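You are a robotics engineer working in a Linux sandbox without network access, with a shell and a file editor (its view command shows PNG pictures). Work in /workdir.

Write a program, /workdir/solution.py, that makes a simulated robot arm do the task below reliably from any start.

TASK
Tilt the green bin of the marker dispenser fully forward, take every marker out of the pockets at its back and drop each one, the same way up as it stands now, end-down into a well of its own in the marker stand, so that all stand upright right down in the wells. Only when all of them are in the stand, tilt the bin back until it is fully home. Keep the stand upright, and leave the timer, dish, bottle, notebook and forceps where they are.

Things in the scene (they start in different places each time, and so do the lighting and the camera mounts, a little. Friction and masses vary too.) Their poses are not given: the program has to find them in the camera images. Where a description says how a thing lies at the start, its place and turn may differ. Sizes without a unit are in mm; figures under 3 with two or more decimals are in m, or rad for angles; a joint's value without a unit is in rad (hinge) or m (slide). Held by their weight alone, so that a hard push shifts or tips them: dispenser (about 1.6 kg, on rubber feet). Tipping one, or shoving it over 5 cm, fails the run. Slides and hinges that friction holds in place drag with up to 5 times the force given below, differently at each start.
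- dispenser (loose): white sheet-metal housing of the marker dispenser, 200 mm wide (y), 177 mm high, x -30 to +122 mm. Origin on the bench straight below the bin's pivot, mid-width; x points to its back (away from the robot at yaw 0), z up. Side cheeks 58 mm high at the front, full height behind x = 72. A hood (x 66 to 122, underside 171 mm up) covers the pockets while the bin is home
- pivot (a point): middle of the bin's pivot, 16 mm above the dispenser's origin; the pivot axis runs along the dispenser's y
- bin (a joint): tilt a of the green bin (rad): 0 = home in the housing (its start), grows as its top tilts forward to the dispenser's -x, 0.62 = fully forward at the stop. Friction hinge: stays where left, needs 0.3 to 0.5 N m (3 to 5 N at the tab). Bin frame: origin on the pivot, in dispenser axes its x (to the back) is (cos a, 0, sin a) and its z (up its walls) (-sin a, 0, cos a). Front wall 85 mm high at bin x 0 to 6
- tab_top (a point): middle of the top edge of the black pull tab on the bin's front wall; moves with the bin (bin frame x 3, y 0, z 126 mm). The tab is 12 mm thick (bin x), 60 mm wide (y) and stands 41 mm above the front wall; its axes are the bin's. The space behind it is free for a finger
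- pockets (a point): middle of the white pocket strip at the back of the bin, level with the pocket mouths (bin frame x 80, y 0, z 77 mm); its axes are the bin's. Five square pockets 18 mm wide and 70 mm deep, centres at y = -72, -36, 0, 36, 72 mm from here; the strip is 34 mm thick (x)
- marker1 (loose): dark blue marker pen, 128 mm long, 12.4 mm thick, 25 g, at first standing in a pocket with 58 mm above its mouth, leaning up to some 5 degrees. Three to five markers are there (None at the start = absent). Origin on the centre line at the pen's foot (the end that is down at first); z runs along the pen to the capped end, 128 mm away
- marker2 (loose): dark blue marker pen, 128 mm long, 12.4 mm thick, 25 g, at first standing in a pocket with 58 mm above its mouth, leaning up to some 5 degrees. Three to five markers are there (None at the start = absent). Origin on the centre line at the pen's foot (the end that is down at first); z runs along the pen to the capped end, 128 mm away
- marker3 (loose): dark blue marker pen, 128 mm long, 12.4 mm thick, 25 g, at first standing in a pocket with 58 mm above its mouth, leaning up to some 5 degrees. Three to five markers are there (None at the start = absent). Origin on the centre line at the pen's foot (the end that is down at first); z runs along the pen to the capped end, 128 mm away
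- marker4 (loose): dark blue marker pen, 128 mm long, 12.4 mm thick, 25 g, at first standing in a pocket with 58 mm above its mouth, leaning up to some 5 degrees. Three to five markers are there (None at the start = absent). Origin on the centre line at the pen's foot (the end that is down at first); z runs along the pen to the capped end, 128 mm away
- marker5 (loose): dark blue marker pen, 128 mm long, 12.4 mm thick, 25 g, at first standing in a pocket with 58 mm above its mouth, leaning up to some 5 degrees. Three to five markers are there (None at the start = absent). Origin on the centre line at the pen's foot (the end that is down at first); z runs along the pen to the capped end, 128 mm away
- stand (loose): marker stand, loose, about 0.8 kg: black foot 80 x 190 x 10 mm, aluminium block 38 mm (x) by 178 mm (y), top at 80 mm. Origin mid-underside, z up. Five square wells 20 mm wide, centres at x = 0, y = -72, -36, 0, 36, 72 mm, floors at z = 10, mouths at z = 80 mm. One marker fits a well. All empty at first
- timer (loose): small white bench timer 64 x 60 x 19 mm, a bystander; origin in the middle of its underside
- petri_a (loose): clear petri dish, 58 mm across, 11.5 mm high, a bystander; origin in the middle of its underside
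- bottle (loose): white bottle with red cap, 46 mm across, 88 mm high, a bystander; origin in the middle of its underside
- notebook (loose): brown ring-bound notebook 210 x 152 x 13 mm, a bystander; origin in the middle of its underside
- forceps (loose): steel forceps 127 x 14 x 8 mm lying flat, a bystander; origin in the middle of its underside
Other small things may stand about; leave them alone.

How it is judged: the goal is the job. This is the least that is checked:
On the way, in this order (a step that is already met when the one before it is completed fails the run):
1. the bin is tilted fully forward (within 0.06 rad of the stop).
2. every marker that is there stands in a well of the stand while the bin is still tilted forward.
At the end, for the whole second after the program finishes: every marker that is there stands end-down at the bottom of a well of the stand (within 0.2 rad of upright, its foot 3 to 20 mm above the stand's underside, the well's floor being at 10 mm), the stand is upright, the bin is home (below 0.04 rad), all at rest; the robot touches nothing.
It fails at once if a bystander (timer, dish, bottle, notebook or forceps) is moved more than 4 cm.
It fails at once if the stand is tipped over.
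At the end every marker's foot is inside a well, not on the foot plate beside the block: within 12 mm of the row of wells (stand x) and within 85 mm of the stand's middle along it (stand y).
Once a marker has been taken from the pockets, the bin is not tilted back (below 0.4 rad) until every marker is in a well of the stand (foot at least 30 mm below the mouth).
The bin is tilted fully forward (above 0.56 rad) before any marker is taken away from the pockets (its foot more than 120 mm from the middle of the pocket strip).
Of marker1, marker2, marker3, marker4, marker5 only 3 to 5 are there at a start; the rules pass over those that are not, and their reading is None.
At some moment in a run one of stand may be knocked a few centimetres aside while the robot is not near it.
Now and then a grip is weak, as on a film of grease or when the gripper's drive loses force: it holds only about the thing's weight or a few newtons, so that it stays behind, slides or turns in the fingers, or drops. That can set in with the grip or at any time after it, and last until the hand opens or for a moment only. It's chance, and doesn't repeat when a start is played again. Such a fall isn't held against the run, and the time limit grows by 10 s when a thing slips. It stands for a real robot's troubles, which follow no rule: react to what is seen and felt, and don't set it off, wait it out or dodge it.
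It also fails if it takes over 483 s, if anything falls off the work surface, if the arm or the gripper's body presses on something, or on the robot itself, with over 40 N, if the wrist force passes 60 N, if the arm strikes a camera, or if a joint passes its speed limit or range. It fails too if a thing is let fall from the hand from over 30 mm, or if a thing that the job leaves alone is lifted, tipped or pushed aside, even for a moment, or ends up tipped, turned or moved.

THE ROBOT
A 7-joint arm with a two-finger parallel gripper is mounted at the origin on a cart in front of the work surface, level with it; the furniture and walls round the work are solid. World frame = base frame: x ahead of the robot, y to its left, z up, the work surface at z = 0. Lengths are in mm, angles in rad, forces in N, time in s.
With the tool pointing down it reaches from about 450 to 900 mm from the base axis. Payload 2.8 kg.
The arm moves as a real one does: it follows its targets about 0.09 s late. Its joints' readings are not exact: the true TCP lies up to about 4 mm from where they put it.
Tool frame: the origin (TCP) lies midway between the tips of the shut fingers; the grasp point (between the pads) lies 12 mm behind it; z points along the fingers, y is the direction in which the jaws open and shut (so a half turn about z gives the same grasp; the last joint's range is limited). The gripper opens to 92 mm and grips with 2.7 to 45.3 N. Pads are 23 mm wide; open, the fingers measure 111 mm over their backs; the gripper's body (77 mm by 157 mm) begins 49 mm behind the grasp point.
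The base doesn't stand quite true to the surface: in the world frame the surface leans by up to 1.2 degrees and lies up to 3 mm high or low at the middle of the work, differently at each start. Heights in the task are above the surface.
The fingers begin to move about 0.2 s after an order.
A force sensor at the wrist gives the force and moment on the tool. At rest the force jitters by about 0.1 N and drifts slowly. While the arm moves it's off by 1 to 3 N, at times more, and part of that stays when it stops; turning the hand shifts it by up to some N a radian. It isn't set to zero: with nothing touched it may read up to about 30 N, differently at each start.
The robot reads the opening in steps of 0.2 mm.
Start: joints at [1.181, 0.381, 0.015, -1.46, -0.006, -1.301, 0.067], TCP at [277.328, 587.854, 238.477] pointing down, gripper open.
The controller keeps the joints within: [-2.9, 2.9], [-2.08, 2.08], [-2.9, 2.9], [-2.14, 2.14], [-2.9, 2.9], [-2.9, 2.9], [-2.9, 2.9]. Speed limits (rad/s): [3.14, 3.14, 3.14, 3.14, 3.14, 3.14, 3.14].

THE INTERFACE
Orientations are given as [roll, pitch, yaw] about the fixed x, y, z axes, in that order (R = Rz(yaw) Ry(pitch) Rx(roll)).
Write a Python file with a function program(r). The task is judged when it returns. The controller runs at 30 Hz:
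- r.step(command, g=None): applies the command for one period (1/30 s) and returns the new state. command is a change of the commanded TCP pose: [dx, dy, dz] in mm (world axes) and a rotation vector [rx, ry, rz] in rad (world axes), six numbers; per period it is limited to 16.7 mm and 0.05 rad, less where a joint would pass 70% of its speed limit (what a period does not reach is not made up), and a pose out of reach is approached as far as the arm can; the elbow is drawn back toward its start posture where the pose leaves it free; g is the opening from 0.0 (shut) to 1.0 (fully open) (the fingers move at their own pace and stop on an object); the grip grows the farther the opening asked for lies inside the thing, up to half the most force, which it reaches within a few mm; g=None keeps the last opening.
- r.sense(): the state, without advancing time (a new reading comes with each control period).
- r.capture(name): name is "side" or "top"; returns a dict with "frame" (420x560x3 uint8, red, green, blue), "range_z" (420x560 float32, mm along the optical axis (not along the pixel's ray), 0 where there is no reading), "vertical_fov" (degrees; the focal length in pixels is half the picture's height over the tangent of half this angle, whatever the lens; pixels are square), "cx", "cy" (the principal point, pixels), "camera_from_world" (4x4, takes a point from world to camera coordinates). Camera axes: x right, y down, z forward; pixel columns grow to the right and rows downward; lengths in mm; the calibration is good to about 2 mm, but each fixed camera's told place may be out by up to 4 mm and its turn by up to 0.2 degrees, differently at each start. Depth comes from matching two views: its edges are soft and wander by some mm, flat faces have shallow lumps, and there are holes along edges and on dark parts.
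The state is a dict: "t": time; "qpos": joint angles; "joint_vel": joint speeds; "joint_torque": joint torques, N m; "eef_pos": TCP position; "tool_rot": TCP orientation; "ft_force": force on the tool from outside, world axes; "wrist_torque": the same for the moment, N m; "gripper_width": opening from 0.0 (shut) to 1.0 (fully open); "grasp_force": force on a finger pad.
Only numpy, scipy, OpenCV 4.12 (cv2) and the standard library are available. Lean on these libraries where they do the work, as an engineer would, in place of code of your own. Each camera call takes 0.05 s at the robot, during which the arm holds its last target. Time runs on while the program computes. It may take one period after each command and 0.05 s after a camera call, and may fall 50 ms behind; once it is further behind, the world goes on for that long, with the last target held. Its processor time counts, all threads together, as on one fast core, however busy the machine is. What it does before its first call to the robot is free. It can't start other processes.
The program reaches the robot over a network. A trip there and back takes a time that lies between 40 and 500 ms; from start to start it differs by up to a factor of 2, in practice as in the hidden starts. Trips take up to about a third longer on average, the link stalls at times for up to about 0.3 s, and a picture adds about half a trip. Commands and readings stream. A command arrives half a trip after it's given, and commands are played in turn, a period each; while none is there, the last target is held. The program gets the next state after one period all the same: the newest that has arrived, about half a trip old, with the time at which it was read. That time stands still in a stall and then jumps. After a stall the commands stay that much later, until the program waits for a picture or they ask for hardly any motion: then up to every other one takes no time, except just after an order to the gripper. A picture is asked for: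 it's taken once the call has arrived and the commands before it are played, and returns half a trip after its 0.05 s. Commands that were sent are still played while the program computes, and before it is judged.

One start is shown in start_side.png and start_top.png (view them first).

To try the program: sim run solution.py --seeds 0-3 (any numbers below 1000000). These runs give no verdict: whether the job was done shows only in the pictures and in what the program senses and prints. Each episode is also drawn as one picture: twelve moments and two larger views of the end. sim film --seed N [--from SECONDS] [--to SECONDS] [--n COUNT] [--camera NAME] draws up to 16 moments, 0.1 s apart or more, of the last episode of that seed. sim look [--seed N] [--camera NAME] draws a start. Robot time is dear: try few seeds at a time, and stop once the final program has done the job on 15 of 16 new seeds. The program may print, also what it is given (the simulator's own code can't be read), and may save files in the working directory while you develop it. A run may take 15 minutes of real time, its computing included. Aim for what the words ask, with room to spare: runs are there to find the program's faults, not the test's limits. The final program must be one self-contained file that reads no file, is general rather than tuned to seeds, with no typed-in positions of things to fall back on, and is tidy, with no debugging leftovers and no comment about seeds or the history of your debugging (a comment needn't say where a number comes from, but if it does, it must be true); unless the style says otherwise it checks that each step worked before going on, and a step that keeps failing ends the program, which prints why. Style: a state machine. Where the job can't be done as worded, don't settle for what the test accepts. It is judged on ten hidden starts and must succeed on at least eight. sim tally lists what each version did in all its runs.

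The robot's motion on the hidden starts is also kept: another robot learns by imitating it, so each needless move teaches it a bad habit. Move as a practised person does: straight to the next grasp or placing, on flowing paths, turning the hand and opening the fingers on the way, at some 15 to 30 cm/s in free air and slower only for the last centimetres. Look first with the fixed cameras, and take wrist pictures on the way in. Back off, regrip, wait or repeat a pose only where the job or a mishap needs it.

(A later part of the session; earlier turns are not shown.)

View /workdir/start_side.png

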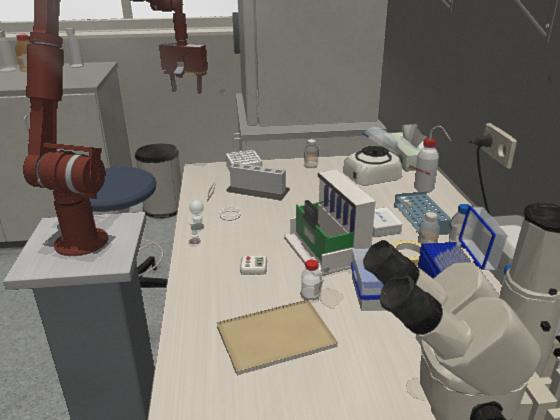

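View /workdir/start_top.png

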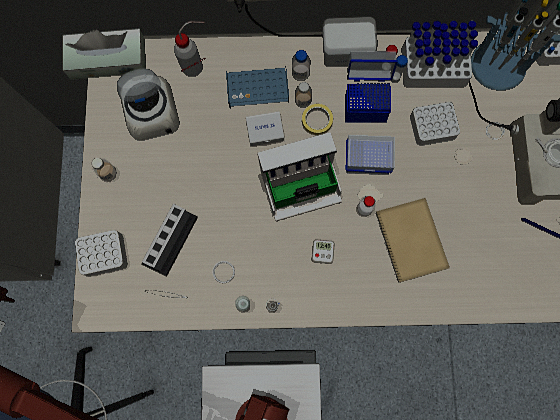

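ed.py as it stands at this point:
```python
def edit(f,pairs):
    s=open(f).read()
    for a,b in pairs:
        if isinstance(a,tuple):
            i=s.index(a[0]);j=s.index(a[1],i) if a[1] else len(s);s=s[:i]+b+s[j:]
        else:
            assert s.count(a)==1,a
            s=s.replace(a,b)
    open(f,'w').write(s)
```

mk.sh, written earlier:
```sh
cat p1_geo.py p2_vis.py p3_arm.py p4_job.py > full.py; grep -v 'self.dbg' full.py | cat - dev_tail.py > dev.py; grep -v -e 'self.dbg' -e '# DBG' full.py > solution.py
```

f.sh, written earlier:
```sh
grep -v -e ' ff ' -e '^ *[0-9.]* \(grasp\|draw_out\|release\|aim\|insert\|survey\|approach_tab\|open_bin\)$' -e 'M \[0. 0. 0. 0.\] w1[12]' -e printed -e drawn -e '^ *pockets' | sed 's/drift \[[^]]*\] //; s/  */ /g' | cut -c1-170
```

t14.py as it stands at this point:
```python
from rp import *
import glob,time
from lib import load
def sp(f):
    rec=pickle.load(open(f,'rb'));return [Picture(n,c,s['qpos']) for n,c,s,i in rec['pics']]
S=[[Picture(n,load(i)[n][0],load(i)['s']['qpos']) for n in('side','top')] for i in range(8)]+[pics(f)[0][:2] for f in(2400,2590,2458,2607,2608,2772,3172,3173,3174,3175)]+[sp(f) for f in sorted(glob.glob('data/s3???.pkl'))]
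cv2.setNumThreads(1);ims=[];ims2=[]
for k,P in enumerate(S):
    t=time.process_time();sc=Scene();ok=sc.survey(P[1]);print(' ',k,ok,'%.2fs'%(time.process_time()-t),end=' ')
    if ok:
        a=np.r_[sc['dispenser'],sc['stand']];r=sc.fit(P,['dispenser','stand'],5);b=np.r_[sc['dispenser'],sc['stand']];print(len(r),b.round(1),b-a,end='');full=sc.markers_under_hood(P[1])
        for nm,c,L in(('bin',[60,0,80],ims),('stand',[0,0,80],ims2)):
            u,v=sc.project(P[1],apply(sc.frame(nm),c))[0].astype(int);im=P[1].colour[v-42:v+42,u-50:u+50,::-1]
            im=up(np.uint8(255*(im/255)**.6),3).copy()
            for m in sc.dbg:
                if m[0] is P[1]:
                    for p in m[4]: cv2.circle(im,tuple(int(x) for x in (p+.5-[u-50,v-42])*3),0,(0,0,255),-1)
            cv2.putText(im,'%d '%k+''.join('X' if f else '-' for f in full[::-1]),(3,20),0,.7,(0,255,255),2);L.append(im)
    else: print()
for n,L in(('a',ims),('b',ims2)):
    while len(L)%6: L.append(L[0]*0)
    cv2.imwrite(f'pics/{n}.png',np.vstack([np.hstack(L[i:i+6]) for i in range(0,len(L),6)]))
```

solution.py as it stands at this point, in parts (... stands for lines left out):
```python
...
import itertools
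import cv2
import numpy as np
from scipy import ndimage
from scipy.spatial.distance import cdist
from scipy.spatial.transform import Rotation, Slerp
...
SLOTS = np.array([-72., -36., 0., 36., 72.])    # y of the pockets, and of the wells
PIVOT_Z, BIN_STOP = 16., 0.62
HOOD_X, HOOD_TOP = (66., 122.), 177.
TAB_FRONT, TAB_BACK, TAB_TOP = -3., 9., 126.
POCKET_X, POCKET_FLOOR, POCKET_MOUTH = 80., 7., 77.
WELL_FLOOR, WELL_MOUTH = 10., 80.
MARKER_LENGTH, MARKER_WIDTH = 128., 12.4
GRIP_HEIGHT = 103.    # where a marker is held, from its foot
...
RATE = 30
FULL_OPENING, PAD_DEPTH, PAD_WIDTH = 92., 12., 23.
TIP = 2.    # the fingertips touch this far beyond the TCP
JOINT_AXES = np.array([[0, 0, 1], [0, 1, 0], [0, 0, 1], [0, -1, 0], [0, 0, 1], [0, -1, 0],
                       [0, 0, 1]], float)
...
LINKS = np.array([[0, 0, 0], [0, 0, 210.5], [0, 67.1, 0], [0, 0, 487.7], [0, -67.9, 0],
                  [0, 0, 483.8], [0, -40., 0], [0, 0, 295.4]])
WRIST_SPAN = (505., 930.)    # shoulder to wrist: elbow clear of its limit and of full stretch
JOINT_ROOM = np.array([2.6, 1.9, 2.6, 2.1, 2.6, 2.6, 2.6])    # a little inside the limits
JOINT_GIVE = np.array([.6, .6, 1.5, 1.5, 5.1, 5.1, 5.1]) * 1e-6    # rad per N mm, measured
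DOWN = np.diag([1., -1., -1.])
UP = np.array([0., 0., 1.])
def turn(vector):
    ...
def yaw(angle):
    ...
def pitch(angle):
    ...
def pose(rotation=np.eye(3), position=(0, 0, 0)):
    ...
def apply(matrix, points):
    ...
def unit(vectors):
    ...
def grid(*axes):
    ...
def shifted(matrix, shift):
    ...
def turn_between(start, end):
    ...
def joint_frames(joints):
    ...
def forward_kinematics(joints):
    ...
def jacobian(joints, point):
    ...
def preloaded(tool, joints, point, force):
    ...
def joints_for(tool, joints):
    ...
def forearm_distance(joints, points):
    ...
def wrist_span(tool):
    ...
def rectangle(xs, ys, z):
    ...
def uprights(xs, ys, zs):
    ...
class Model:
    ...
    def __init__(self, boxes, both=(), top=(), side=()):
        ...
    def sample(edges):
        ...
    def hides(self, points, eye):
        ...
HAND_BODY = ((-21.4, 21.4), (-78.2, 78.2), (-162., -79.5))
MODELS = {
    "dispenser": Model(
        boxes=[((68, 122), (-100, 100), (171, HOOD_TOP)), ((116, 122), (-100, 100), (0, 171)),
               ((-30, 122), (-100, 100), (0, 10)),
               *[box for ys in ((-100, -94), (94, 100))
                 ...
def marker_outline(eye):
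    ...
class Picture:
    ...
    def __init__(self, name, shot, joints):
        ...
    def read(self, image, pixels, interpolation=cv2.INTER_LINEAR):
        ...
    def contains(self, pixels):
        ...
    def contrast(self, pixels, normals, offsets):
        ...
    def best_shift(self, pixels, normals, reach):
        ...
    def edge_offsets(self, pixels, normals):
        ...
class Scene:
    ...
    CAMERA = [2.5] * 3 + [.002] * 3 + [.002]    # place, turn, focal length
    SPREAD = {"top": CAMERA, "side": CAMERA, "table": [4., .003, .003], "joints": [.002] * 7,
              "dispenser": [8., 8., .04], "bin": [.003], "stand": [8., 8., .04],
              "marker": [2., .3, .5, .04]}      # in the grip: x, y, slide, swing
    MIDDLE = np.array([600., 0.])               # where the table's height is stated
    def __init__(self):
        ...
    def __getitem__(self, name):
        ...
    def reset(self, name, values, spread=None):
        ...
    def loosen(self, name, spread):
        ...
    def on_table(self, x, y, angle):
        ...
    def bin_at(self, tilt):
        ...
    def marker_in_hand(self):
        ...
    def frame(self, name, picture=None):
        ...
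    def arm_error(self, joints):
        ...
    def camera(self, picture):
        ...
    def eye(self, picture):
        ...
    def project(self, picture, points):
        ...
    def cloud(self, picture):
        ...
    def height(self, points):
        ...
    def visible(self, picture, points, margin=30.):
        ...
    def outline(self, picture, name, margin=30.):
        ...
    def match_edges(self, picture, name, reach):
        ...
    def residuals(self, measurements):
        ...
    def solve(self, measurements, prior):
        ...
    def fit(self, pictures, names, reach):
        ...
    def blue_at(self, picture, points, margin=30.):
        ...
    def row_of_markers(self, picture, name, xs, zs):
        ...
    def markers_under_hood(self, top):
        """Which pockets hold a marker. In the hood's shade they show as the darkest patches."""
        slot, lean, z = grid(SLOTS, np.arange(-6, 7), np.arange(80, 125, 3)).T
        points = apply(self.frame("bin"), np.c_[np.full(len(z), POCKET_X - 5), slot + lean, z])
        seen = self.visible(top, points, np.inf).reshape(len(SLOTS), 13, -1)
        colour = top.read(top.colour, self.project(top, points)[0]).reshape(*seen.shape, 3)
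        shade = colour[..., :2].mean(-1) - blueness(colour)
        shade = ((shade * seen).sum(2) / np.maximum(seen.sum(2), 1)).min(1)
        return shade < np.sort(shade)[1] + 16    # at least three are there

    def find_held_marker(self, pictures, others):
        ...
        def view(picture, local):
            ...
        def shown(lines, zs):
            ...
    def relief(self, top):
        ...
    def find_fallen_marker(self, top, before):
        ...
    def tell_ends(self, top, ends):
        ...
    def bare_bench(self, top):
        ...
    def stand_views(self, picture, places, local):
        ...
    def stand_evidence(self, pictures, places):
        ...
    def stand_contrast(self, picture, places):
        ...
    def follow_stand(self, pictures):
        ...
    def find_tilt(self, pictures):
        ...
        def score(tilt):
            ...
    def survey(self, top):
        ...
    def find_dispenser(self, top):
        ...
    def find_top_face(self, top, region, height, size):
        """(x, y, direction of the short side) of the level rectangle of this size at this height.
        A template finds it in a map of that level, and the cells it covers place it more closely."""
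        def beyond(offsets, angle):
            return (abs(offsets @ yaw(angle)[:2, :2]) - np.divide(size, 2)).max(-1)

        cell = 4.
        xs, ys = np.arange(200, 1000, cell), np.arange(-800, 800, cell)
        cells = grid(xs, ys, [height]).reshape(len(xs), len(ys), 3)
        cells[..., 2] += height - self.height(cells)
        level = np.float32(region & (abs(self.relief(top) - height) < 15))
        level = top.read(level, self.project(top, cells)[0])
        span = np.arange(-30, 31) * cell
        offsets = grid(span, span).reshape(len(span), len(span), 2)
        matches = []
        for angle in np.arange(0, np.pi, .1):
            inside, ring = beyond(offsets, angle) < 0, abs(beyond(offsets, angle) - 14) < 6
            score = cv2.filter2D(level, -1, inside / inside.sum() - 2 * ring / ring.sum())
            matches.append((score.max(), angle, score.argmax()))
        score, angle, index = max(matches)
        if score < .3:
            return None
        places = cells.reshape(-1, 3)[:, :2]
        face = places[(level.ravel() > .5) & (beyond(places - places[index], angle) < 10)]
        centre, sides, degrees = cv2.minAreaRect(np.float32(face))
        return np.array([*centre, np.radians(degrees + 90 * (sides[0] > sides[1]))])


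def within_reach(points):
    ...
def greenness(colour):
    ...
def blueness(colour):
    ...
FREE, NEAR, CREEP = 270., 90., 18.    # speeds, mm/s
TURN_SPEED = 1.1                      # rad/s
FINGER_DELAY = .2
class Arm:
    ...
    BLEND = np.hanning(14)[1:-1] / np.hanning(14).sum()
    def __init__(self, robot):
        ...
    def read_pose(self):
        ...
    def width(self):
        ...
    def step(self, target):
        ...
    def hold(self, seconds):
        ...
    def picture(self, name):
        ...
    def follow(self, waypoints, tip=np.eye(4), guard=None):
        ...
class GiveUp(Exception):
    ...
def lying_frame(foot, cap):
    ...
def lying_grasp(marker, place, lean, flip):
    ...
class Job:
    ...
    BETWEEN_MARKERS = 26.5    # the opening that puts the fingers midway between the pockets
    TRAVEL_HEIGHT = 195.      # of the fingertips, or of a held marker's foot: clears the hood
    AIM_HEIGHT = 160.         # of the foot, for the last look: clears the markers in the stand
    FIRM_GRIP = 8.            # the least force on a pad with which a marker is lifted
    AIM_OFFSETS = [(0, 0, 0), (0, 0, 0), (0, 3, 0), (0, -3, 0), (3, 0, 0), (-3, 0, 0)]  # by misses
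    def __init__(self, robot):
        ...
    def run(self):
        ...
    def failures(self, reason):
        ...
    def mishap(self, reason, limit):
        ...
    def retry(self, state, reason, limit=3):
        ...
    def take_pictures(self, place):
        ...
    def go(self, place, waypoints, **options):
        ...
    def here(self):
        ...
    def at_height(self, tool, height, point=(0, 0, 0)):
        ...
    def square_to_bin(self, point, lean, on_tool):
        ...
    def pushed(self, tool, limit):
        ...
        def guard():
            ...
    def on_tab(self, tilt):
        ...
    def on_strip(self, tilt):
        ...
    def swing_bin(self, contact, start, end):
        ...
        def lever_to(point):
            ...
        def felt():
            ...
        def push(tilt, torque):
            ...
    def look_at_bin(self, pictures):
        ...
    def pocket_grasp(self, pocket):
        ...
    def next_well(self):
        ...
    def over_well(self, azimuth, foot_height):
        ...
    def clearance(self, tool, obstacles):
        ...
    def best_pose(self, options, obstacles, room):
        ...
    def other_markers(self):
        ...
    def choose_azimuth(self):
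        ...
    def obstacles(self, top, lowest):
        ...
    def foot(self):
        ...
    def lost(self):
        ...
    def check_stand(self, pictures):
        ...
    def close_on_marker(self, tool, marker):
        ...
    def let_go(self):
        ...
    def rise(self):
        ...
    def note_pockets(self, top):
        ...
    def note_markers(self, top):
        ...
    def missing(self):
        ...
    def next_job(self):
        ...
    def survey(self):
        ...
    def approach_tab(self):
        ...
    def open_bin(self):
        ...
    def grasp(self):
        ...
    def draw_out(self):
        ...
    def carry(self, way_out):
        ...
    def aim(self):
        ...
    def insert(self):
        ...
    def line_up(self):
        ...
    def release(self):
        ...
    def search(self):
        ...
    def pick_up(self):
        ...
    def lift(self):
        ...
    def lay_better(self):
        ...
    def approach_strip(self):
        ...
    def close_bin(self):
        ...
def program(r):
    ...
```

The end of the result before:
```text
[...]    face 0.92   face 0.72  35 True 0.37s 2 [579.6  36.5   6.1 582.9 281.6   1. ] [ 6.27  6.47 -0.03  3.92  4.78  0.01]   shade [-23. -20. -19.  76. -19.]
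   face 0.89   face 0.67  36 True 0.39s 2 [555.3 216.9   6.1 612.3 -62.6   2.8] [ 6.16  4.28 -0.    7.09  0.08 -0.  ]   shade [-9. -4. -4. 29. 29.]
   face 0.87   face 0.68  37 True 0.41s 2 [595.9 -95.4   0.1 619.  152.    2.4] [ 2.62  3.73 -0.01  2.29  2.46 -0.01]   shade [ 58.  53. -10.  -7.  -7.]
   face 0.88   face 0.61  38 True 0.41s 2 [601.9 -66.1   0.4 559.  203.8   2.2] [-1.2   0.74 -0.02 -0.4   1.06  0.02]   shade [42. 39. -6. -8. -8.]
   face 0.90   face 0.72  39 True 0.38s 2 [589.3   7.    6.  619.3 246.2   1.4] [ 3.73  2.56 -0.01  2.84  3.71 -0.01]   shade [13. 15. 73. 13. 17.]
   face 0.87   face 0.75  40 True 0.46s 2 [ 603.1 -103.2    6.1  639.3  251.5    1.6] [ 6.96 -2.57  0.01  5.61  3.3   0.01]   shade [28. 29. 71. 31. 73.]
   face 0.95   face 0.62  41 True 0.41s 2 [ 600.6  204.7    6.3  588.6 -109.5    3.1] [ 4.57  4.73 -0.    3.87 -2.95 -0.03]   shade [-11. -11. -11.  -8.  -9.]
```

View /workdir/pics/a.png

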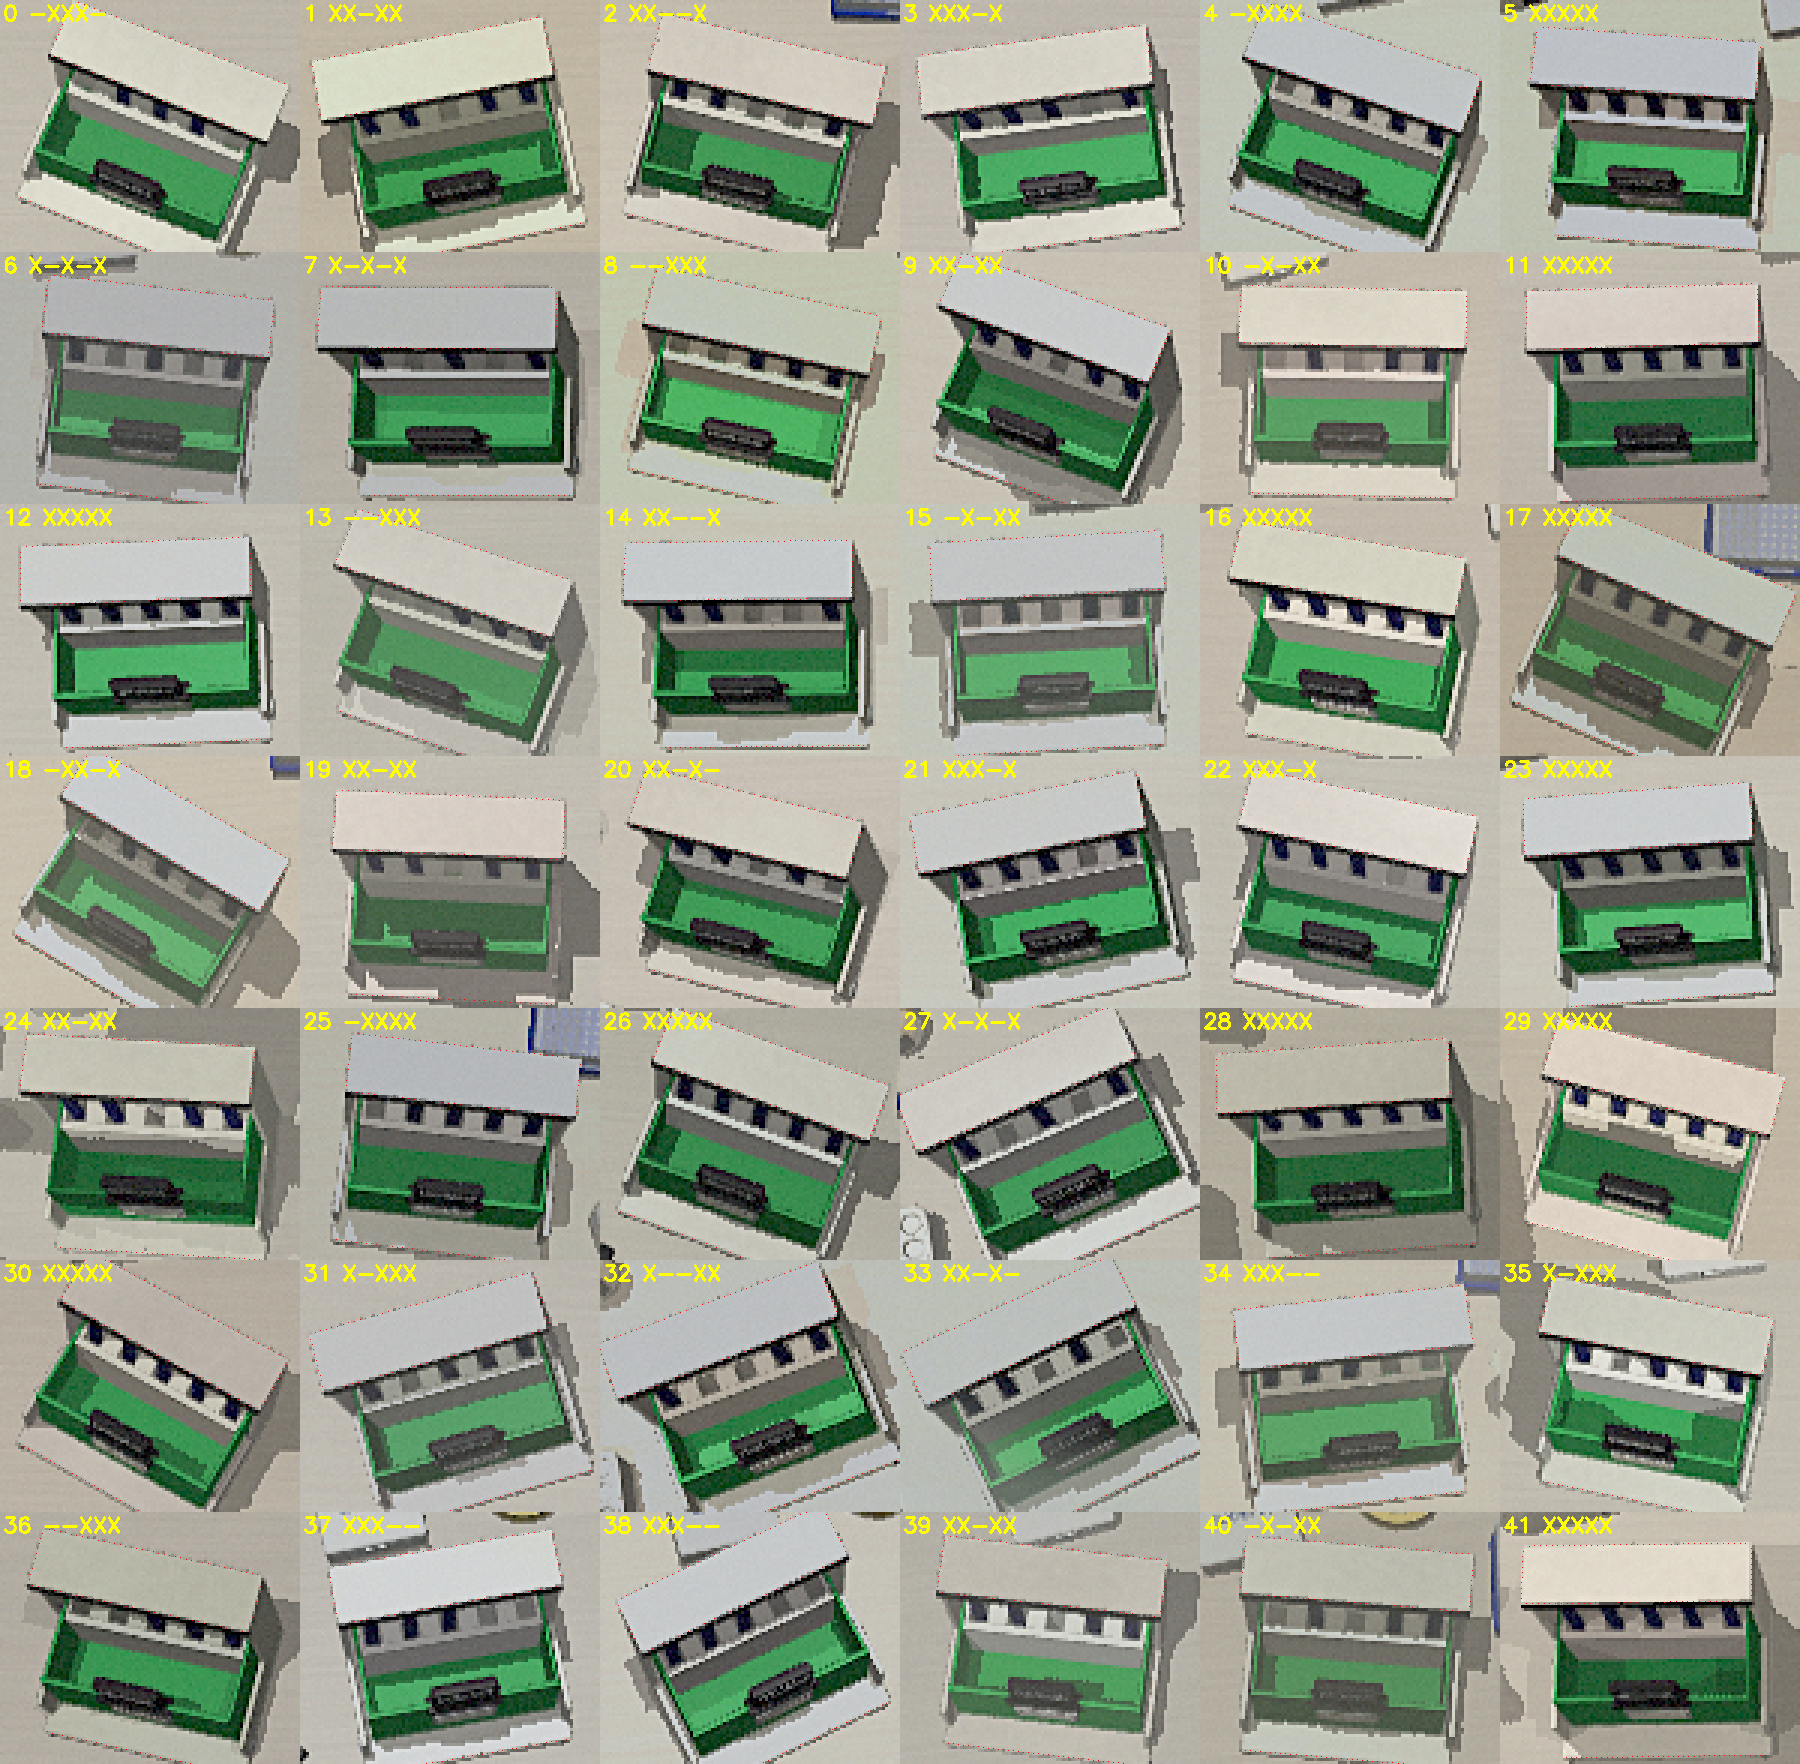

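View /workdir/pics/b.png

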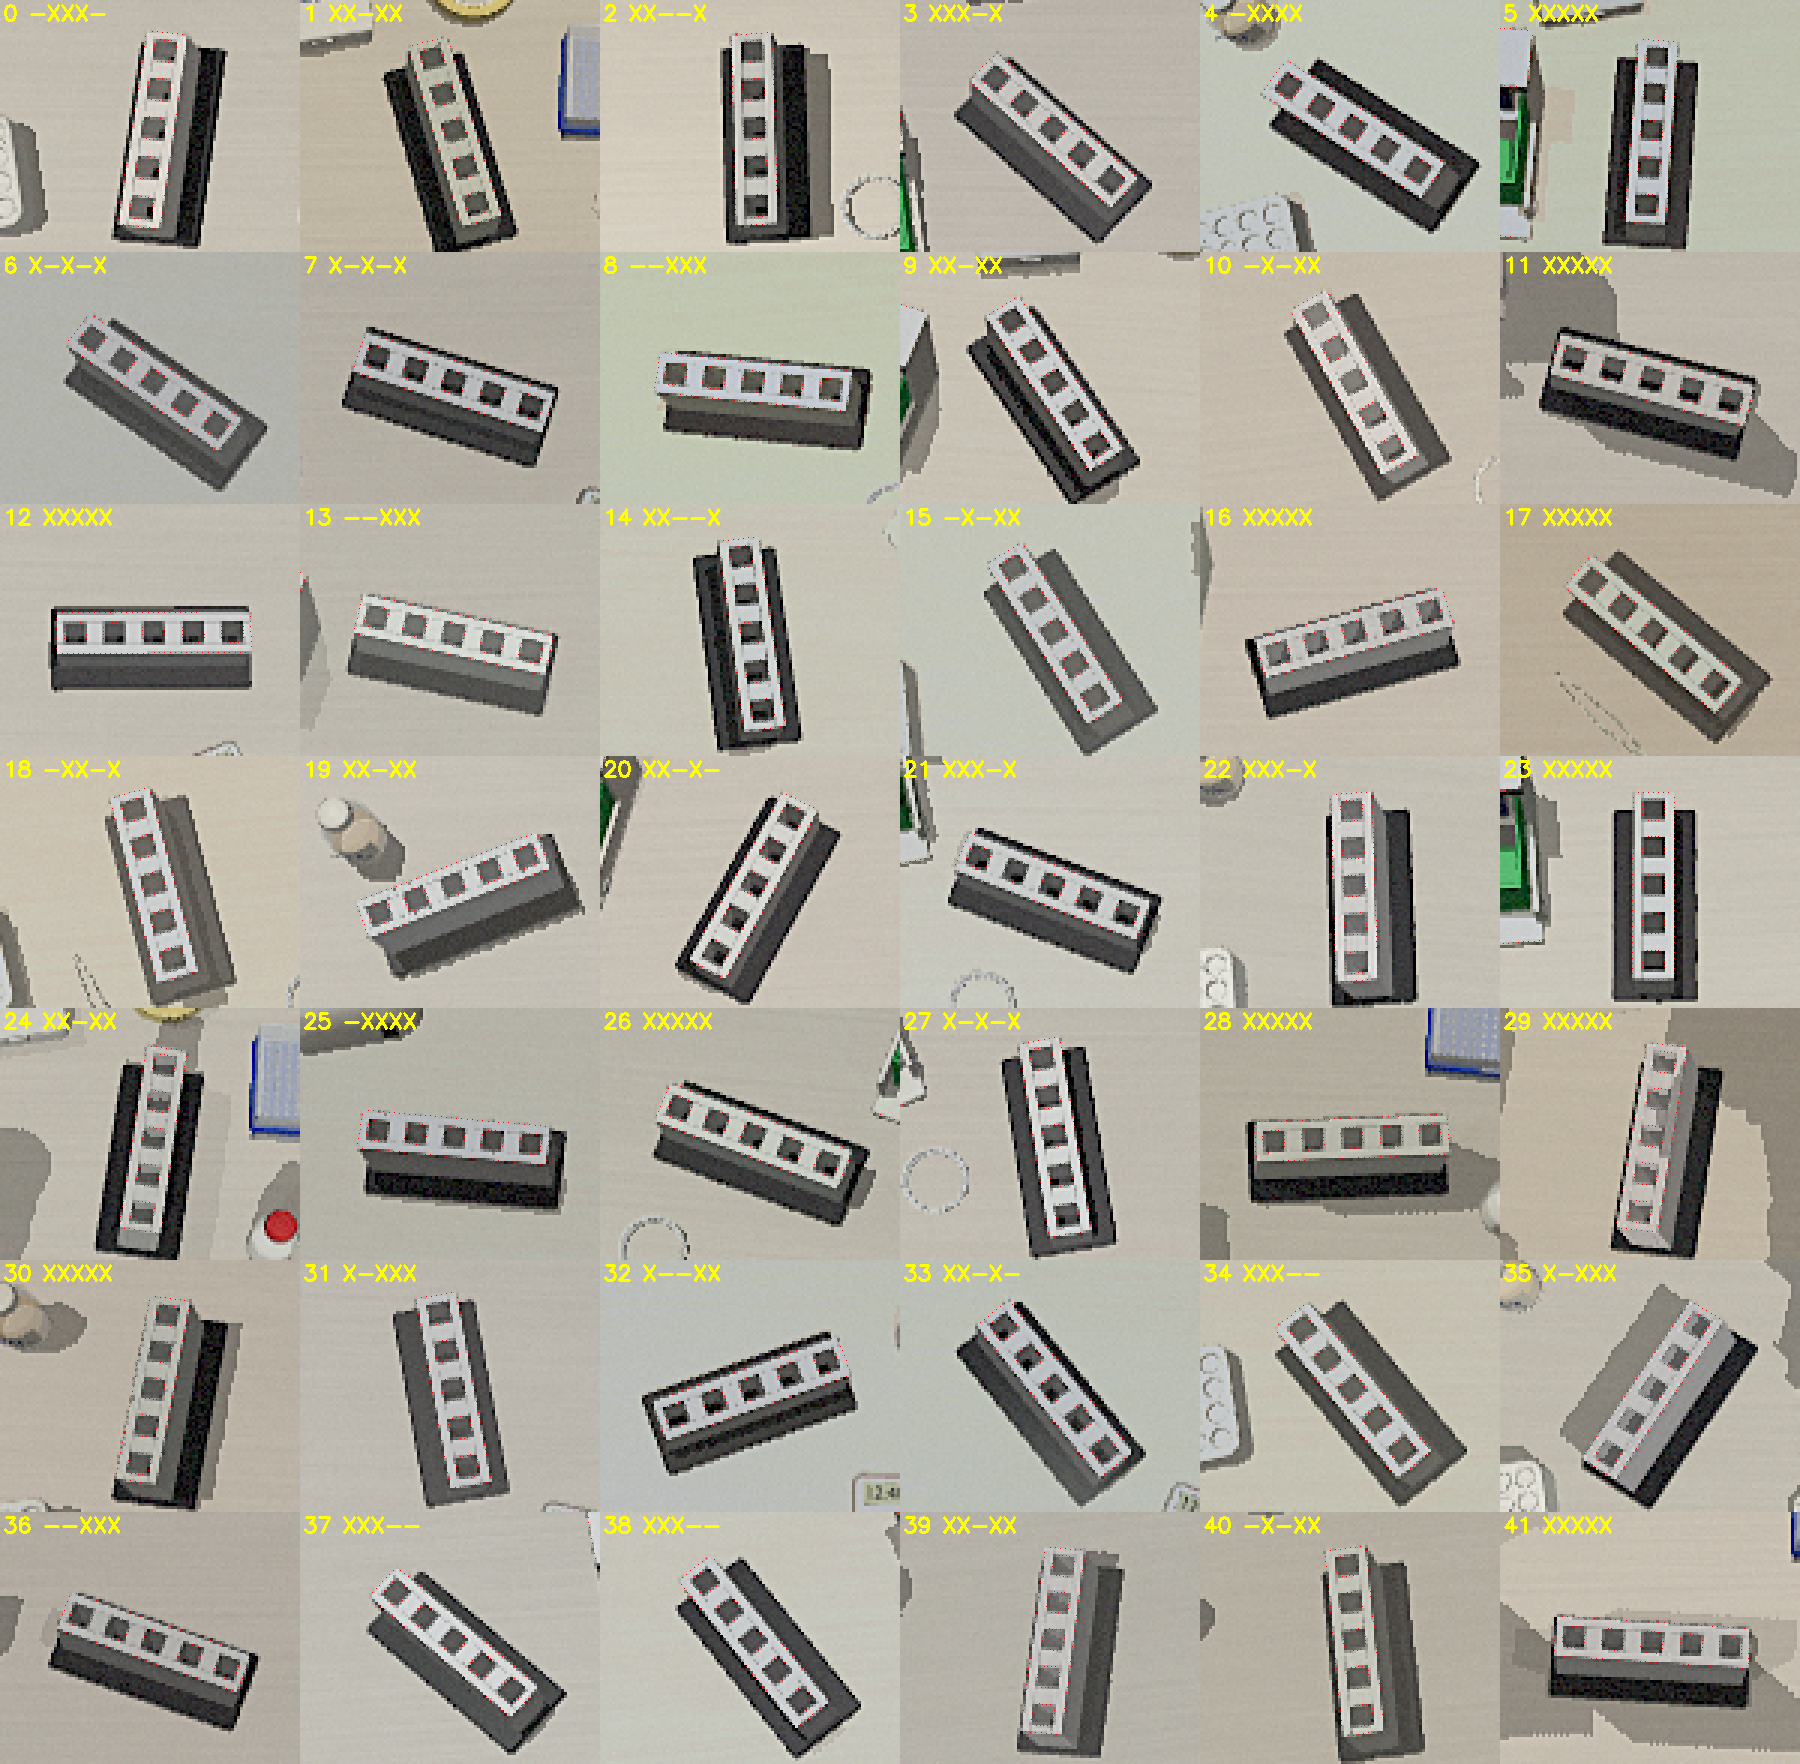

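```bash
cd /workdir && cat > t20.py <<'E'
exec(open('t14.py').read().split('cv2.setNum')[0])
np.set_printoptions(precision=0)
for k,P in enumerate(S): print(k,*[(np.percentile(p.colour[::2,::2].reshape(-1,3),.5,axis=0),np.median(p.colour[::4,::4].reshape(-1,3),axis=0)) for p in P])
E
python3 t20.py | sed 's/array//g'
```

```text
0 (([23., 27., 26.], dtype=float32), ([117., 113., 104.], dtype=float32)) (([0., 0., 2.], dtype=float32), ([108., 109., 100.], dtype=float32))
1 (([21., 26., 25.], dtype=float32), ([142., 133., 117.], dtype=float32)) (([0., 0., 1.], dtype=float32), ([127., 120., 100.], dtype=float32))
2 (([23., 27., 26.], dtype=float32), ([141., 136., 125.], dtype=float32)) (([0., 0., 0.], dtype=float32), ([104., 104.,  96.], dtype=float32))
3 (([22., 24., 23.], dtype=float32), ([103.,  99.,  91.], dtype=float32)) (([0., 0., 2.], dtype=float32), ([107., 109., 102.], dtype=float32))
4 (([38., 34., 30.], dtype=float32), ([110., 105.,  95.], dtype=float32)) (([0., 0., 0.], dtype=float32), ([119., 124., 108.], dtype=float32))
5 (([20., 21., 19.], dtype=float32), ([114., 106.,  94.], dtype=float32)) (([0., 0., 0.], dtype=float32), ([ 93.,  97., 100.], dtype=float32))
6 (([19., 22., 21.], dtype=float32), ([120., 116., 111.], dtype=float32)) (([1., 0., 2.], dtype=float32), ([97., 97., 90.], dtype=float32))
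7 (([42., 30., 26.], dtype=float32), ([112., 109., 101.], dtype=float32)) (([0., 0., 0.], dtype=float32), ([109., 109.,  96.], dtype=float32))
8 (([48., 43., 37.], dtype=float32), ([134., 124., 107.], dtype=float32)) (([0., 0., 0.], dtype=float32), ([111., 114., 104.], dtype=float32))
9 (([42., 40., 38.], dtype=float32), ([120., 114., 105.], dtype=float32)) (([0., 0., 0.], dtype=float32), ([ 97., 102., 103.], dtype=float32))
10 (([46., 44., 38.], dtype=float32), ([142., 133., 117.], dtype=float32)) (([0., 1., 8.], dtype=float32), ([130., 125., 111.], dtype=float32))
11 (([41., 43., 40.], dtype=float32), ([144., 137., 127.], dtype=float32)) (([0., 0., 1.], dtype=float32), ([105., 105.,  99.], dtype=float32))
12 (([20., 22., 22.], dtype=float32), ([110., 107., 100.], dtype=float32)) (([0., 0., 0.], dtype=float32), ([107., 112., 106.], dtype=float32))
13 (([23., 25., 25.], dtype=float32), ([120., 116., 109.], dtype=float32)) (([8., 7., 8.], dtype=float32), ([120., 120., 107.], dtype=float32))
14 (([18., 21., 19.], dtype=float32), ([110., 104.,  94.], dtype=float32)) (([0., 0., 0.], dtype=float32), ([100., 106., 105.], dtype=float32))
15 (([16., 18., 18.], dtype=float32), ([116., 112., 102.], dtype=float32)) (([ 4.,  4., 11.], dtype=float32), ([114., 116., 106.], dtype=float32))
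16 (([20., 23., 21.], dtype=float32), ([122., 115., 104.], dtype=float32)) (([0., 0., 3.], dtype=float32), ([118., 116., 105.], dtype=float32))
17 (([22., 24., 22.], dtype=float32), ([132., 120., 103.], dtype=float32)) (([5., 5., 7.], dtype=float32), ([113., 107.,  88.], dtype=float32))
18 (([21., 24., 21.], dtype=float32), ([103.,  97.,  87.], dtype=float32)) (([14., 12., 12.], dtype=float32), ([110., 112., 101.], dtype=float32))
19 (([40., 37., 36.], dtype=float32), ([118., 113., 105.], dtype=float32)) (([11.,  9., 10.], dtype=float32), ([105., 107., 102.], dtype=float32))
20 (([20., 22., 20.], dtype=float32), ([107., 103.,  94.], dtype=float32)) (([0., 0., 0.], dtype=float32), ([107., 112., 106.], dtype=float32))
21 (([20., 23., 22.], dtype=float32), ([106., 103.,  97.], dtype=float32)) (([0., 0., 0.], dtype=float32), ([ 99., 104., 102.], dtype=float32))
22 (([23., 28., 27.], dtype=float32), ([132., 128., 119.], dtype=float32)) (([0., 0., 5.], dtype=float32), ([126., 126., 115.], dtype=float32))
23 (([19., 21., 20.], dtype=float32), ([99., 95., 88.], dtype=float32)) (([0., 0., 0.], dtype=float32), ([100., 107., 106.], dtype=float32))
24 (([21., 25., 24.], dtype=float32), ([116., 111., 102.], dtype=float32)) (([0., 0., 1.], dtype=float32), ([104., 105.,  99.], dtype=float32))
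25 (([18., 23., 22.], dtype=float32), ([119., 113., 104.], dtype=float32)) (([0., 0., 0.], dtype=float32), ([85., 88., 89.], dtype=float32))
26 (([21., 26., 25.], dtype=float32), ([129., 124., 114.], dtype=float32)) (([0., 0., 0.], dtype=float32), ([92., 95., 89.], dtype=float32))
27 (([22., 26., 24.], dtype=float32), ([118., 112., 103.], dtype=float32)) (([0., 0., 0.], dtype=float32), ([104., 106.,  99.], dtype=float32))
28 (([25., 27., 26.], dtype=float32), ([146., 138., 125.], dtype=float32)) (([0., 0., 1.], dtype=float32), ([97., 97., 88.], dtype=float32))
29 (([24., 27., 25.], dtype=float32), ([134., 124., 107.], dtype=float32)) (([0., 0., 5.], dtype=float32), ([110., 107.,  95.], dtype=float32))
30 (([24., 25., 25.], dtype=float32), ([131., 124., 112.], dtype=float32)) (([0., 0., 0.], dtype=float32), ([92., 92., 86.], dtype=float32))
31 (([19., 24., 23.], dtype=float32), ([109., 107., 100.], dtype=float32)) (([0., 0., 6.], dtype=float32), ([102., 103.,  98.], dtype=float32))
32 (([21., 25., 23.], dtype=float32), ([134., 128., 116.], dtype=float32)) (([0., 0., 0.], dtype=float32), ([100.,  99.,  97.], dtype=float32))
33 (([39., 34., 31.], dtype=float32), ([102.,  99.,  91.], dtype=float32)) (([0., 0., 0.], dtype=float32), ([96., 99., 98.], dtype=float32))
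34 (([19., 22., 21.], dtype=float32), ([130., 125., 113.], dtype=float32)) (([11., 10., 10.], dtype=float32), ([125., 126., 111.], dtype=float32))
35 (([35., 35., 34.], dtype=float32), ([150., 140., 127.], dtype=float32)) (([0., 0., 3.], dtype=float32), ([115., 118., 109.], dtype=float32))
36 (([20., 24., 21.], dtype=float32), ([109., 106.,  97.], dtype=float32)) (([0., 0., 0.], dtype=float32), ([84., 88., 88.], dtype=float32))
37 (([20., 25., 24.], dtype=float32), ([108., 105.,  98.], dtype=float32)) (([0., 0., 2.], dtype=float32), ([107., 110., 105.], dtype=float32))
38 (([21., 24., 21.], dtype=float32), ([112., 108., 100.], dtype=float32)) (([0., 0., 0.], dtype=float32), ([123., 125., 111.], dtype=float32))
39 (([23., 30., 28.], dtype=float32), ([131., 126., 117.], dtype=float32)) (([9., 8., 9.], dtype=float32), ([100., 103.,  98.], dtype=float32))
40 (([18., 22., 20.], dtype=float32), ([100.,  95.,  85.], dtype=float32)) (([3., 1., 4.], dtype=float32), ([100., 100.,  90.], dtype=float32))
41 (([21., 23., 22.], dtype=float32), ([110., 106.,  97.], dtype=float32)) (([0., 0., 2.], dtype=float32), ([110., 109., 100.], dtype=float32))
```

```bash
cd /workdir && sed -i 's/np.sort(shade)\[1\] + 16 /np.sort(shade)[2] + 14 /' p2_vis.py && python3 - <<'E'
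from ed import edit
edit('p2_vis.py',[("A template finds it in a map of that level, and the cells it covers place it more closely.","A template finds it in a map of that level; the cells it covers place it more closely.")])
E
sh mk.sh; awk 'length>100' solution.py; grep -n -B3 -A3 'motion$' solution.py; python3 t14.py | grep -c ' True '; sim run solution.py --seeds 200-203
```

```text
689-    return colour[..., 2] - np.maximum(colour[..., 0], colour[..., 1])
690-
691-
692:# ---------------------------------------------------------------- motion
693-FREE, NEAR, CREEP = 270., 90., 18.    # speeds, mm/s
694-TURN_SPEED = 1.1                      # rad/s
695-FINGER_DELAY = .2
42
seed 200: ran (64.89 s, 1.85 s of it while the program computed)
  peaks (forces smoothed over 0.04 s; joint_speed as a share of its limit): {'wrist_N': 30.68, 'joint_speed': 0.41}
  printed:
    At 15.2 s the marker stayed behind.
    Done: every marker is in the stand and the bin is home.
seed 201: ran (80.09 s, 2.27 s of it while the program computed)
  peaks (forces smoothed over 0.04 s; joint_speed as a share of its limit): {'wrist_N': 34.22, 'joint_speed': 0.34}
  printed:
    At 18.3 s the stand or the marker has shifted.
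    At 36.9 s the grip was weak.
    At 59.2 s the grip was weak.
    Done: every marker is in the stand and the bin is home.
seed 202: ran (86.04 s, 2.09 s of it while the program computed)
  peaks (forces smoothed over 0.04 s; joint_speed as a share of its limit): {'wrist_N': 46.15, 'joint_speed': 0.27}
  printed:
    At 57.2 s the grip was weak.
    At 76.7 s the bin stopped short of home.
    Done: every marker is in the stand and the bin is home.
seed 203: ran (56.25 s, 2.02 s of it while the program computed)
  peaks (forces smoothed over 0.04 s; joint_speed as a share of its limit): {'wrist_N': 36.57, 'joint_speed': 0.37}
  printed:
    At 28.4 s the stand or the marker has shifted.
    Done: every marker is in the stand and the bin is home.
seed 200 drawn, picture: /workdir/pics/film_73_200.png
seed 201 drawn, picture: /workdir/pics/film_73_201.png
seed 202 drawn, picture: /workdir/pics/film_73_202.png
seed 203 drawn, picture: /workdir/pics/film_73_203.png
4 run
```

View /workdir/pics/film_73_202.png

```bash
cd /workdir && sim tally | tail -2; sim film --seed 202 --from 69 --to 86 --n 16; sim run dev.py --seeds 202 | sh f.sh
```

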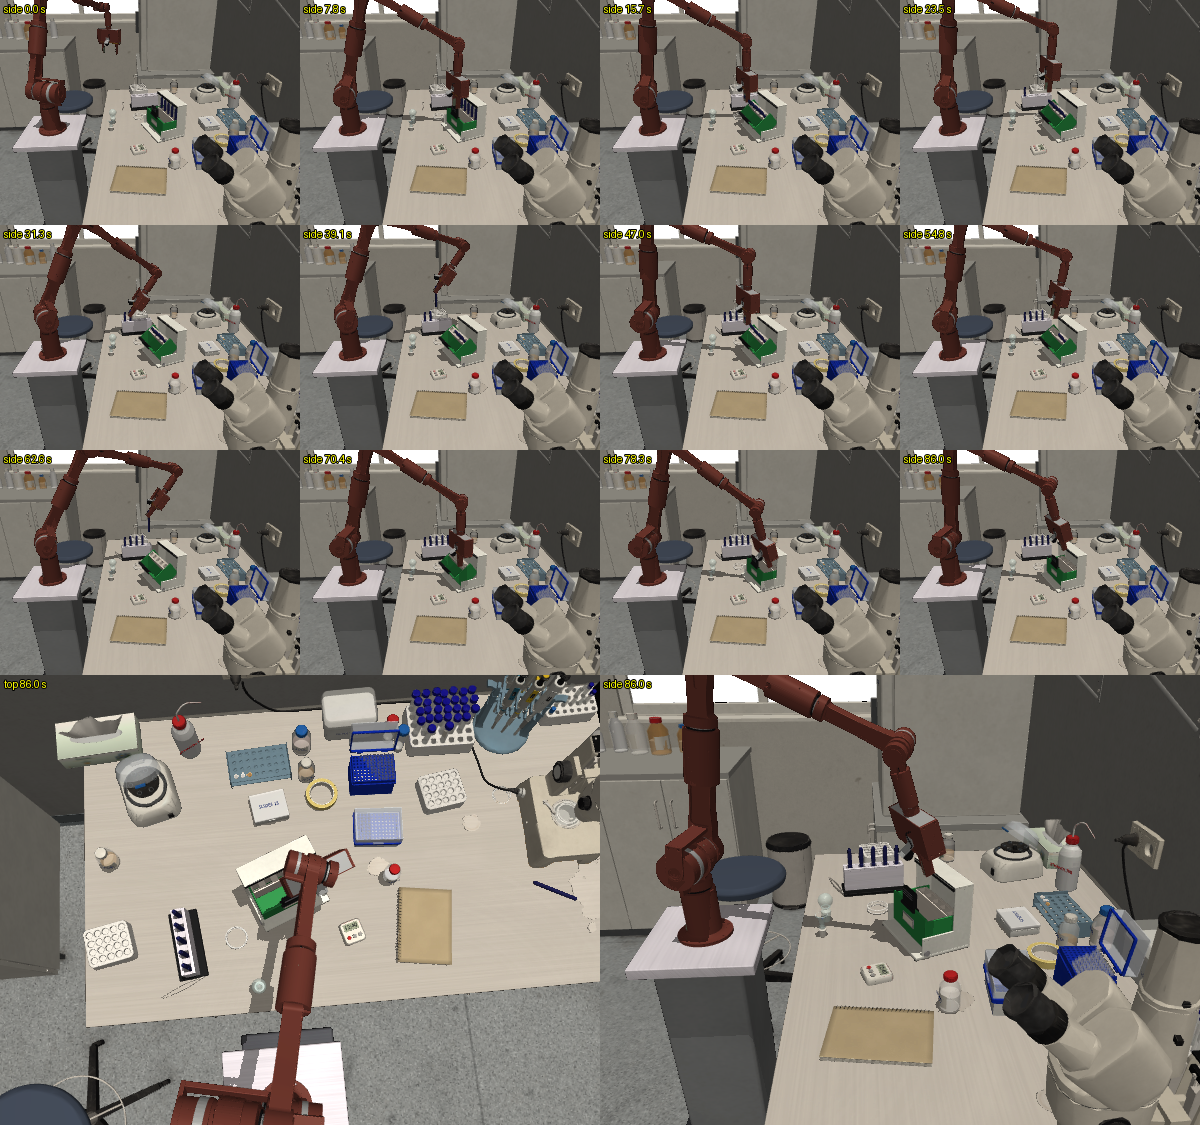

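```text
version 18, cap2.py: 24 runs, on seeds 100-123; peak wrist force 0 N, highest fall 0 mm, largest shift of a thing to be left alone 0 mm
version 19, solution.py as it stands: 4 runs, on seeds 200-203; peak wrist force 46 N, highest fall 1 mm, largest shift of a thing to be left alone 54 mm
picture: /workdir/pics/part_6_202.png
seed 202: ran (76.83 s, 2.11 s of it while the program computed)
 peaks (forces smoothed over 0.04 s; joint_speed as a share of its limit): {'wrist_N': 34.22, 'joint_speed': 0.27}
 face 0.86 face 0.70 shade [-7. -6. -8. -6. -5.]
 [4, 3, 2, 1, 0] [4, 3, 2, 1, 0]
 err [ 1. -0.1 1.3] D [524.73 -63.47 0.38] S [498.87 233.17 1.7 ] bin [0.] M [0. 0. 0. 0.] w26.5 f0.0
 hinge 1314
 err [ 1.2 -0.4 1.4] D [524.97 -63.65 0.38] S [498.98 233.16 1.7 ] bin [0.615] M [0. 0. 0. 0.] w26.5 f0.0
 err [ 1.4 -1.5 1. ] D [524.5 -65.43 0.38] S [498.13 230.67 1.7 ] bin [0.614] M [-1.17 0. 0. 0.03] w12.0 f17.7
 force [0.9 0.9 1.2]
 KNOCK [500.72626089 229.67022236 1.63936693]
 KNOCK [442.22626089 231.17022236 1.6910336 ]
 err [ 0.9 -2. 1.3] D [524.51 -65.46 0.38] S [443.01 231.52 1.7 ] bin [0.615] M [-1.17 0. 0. 0.03] w11.8 f22.6
 err [ 1.4 -1.6 1.1] D [524.45 -65.79 0.38] S [442.85 231.42 1.7 ] bin [0.615] M [ 0.59 -0. 0. 0.01] w11.8 f22.6
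 force [1.7 0.7 0.8]
 err [ 0.7 -2.2 1.5] D [524.48 -65.81 0.38] S [442.88 231.2 1.7 ] bin [0.615] M [ 0.58 -0. 0. 0.01] w11.8 f22.6
 err [ 1.3 -1.7 1.2] D [524.36 -65.84 0.38] S [442.8 231.23 1.71] bin [0.616] M [ 0.87 -0. 0. 0.01] w11.8 f22.6
 force [1. 0.8 1.3]
 err [ 0.5 -2.2 1.6] D [524.38 -65.85 0.38] S [442.84 231.15 1.71] bin [0.616] M [ 0.87 -0. 0. 0.01] w11.8 f22.6
 err [ 1.3 -1.7 1.4] D [524.47 -65.69 0.38] S [442.7 231.22 1.7 ] bin [0.616] M [ 1.17 -0. 0. 0. ] w11.8 f22.6
 force [0.7 0.8 1.4]
 err [ 0.4 -2.2 1.7] D [524.48 -65.7 0.38] S [442.82 231.16 1.7 ] bin [0.616] M [ 1.17 -0. 0. 0. ] w11.8 f22.6
 err [ 1.2 -1.8 1.5] D [524.45 -65.69 0.38] S [442.66 231.23 1.7 ] bin [0.616] M [-0.56 -0. -3.96 0.15] w11.8 f22.6
 force [1.5 1.2 1.4]
 64.1 approach_strip
 err [ 0.7 -2. 2.4] D [524.62 -65.27 0.38] S [442.77 231.73 1.7 ] bin [0.624] M [-0.62 -0. -3.96 0.15] w26.5 f0.0
 wells [True, True, True, True, True]
 67.3 close_bin
 hinge 924
 err [ 1.1 -2. 2.8] D [524.84 -64.87 0.38] S [443.24 231.83 1.7 ] bin [-0.055] M [-0.64 -0. -3.96 0.15] w0.5 f0.0
 Done: every marker is in the stand and the bin is home.
 saved data/r3797.pkl
1 run
```

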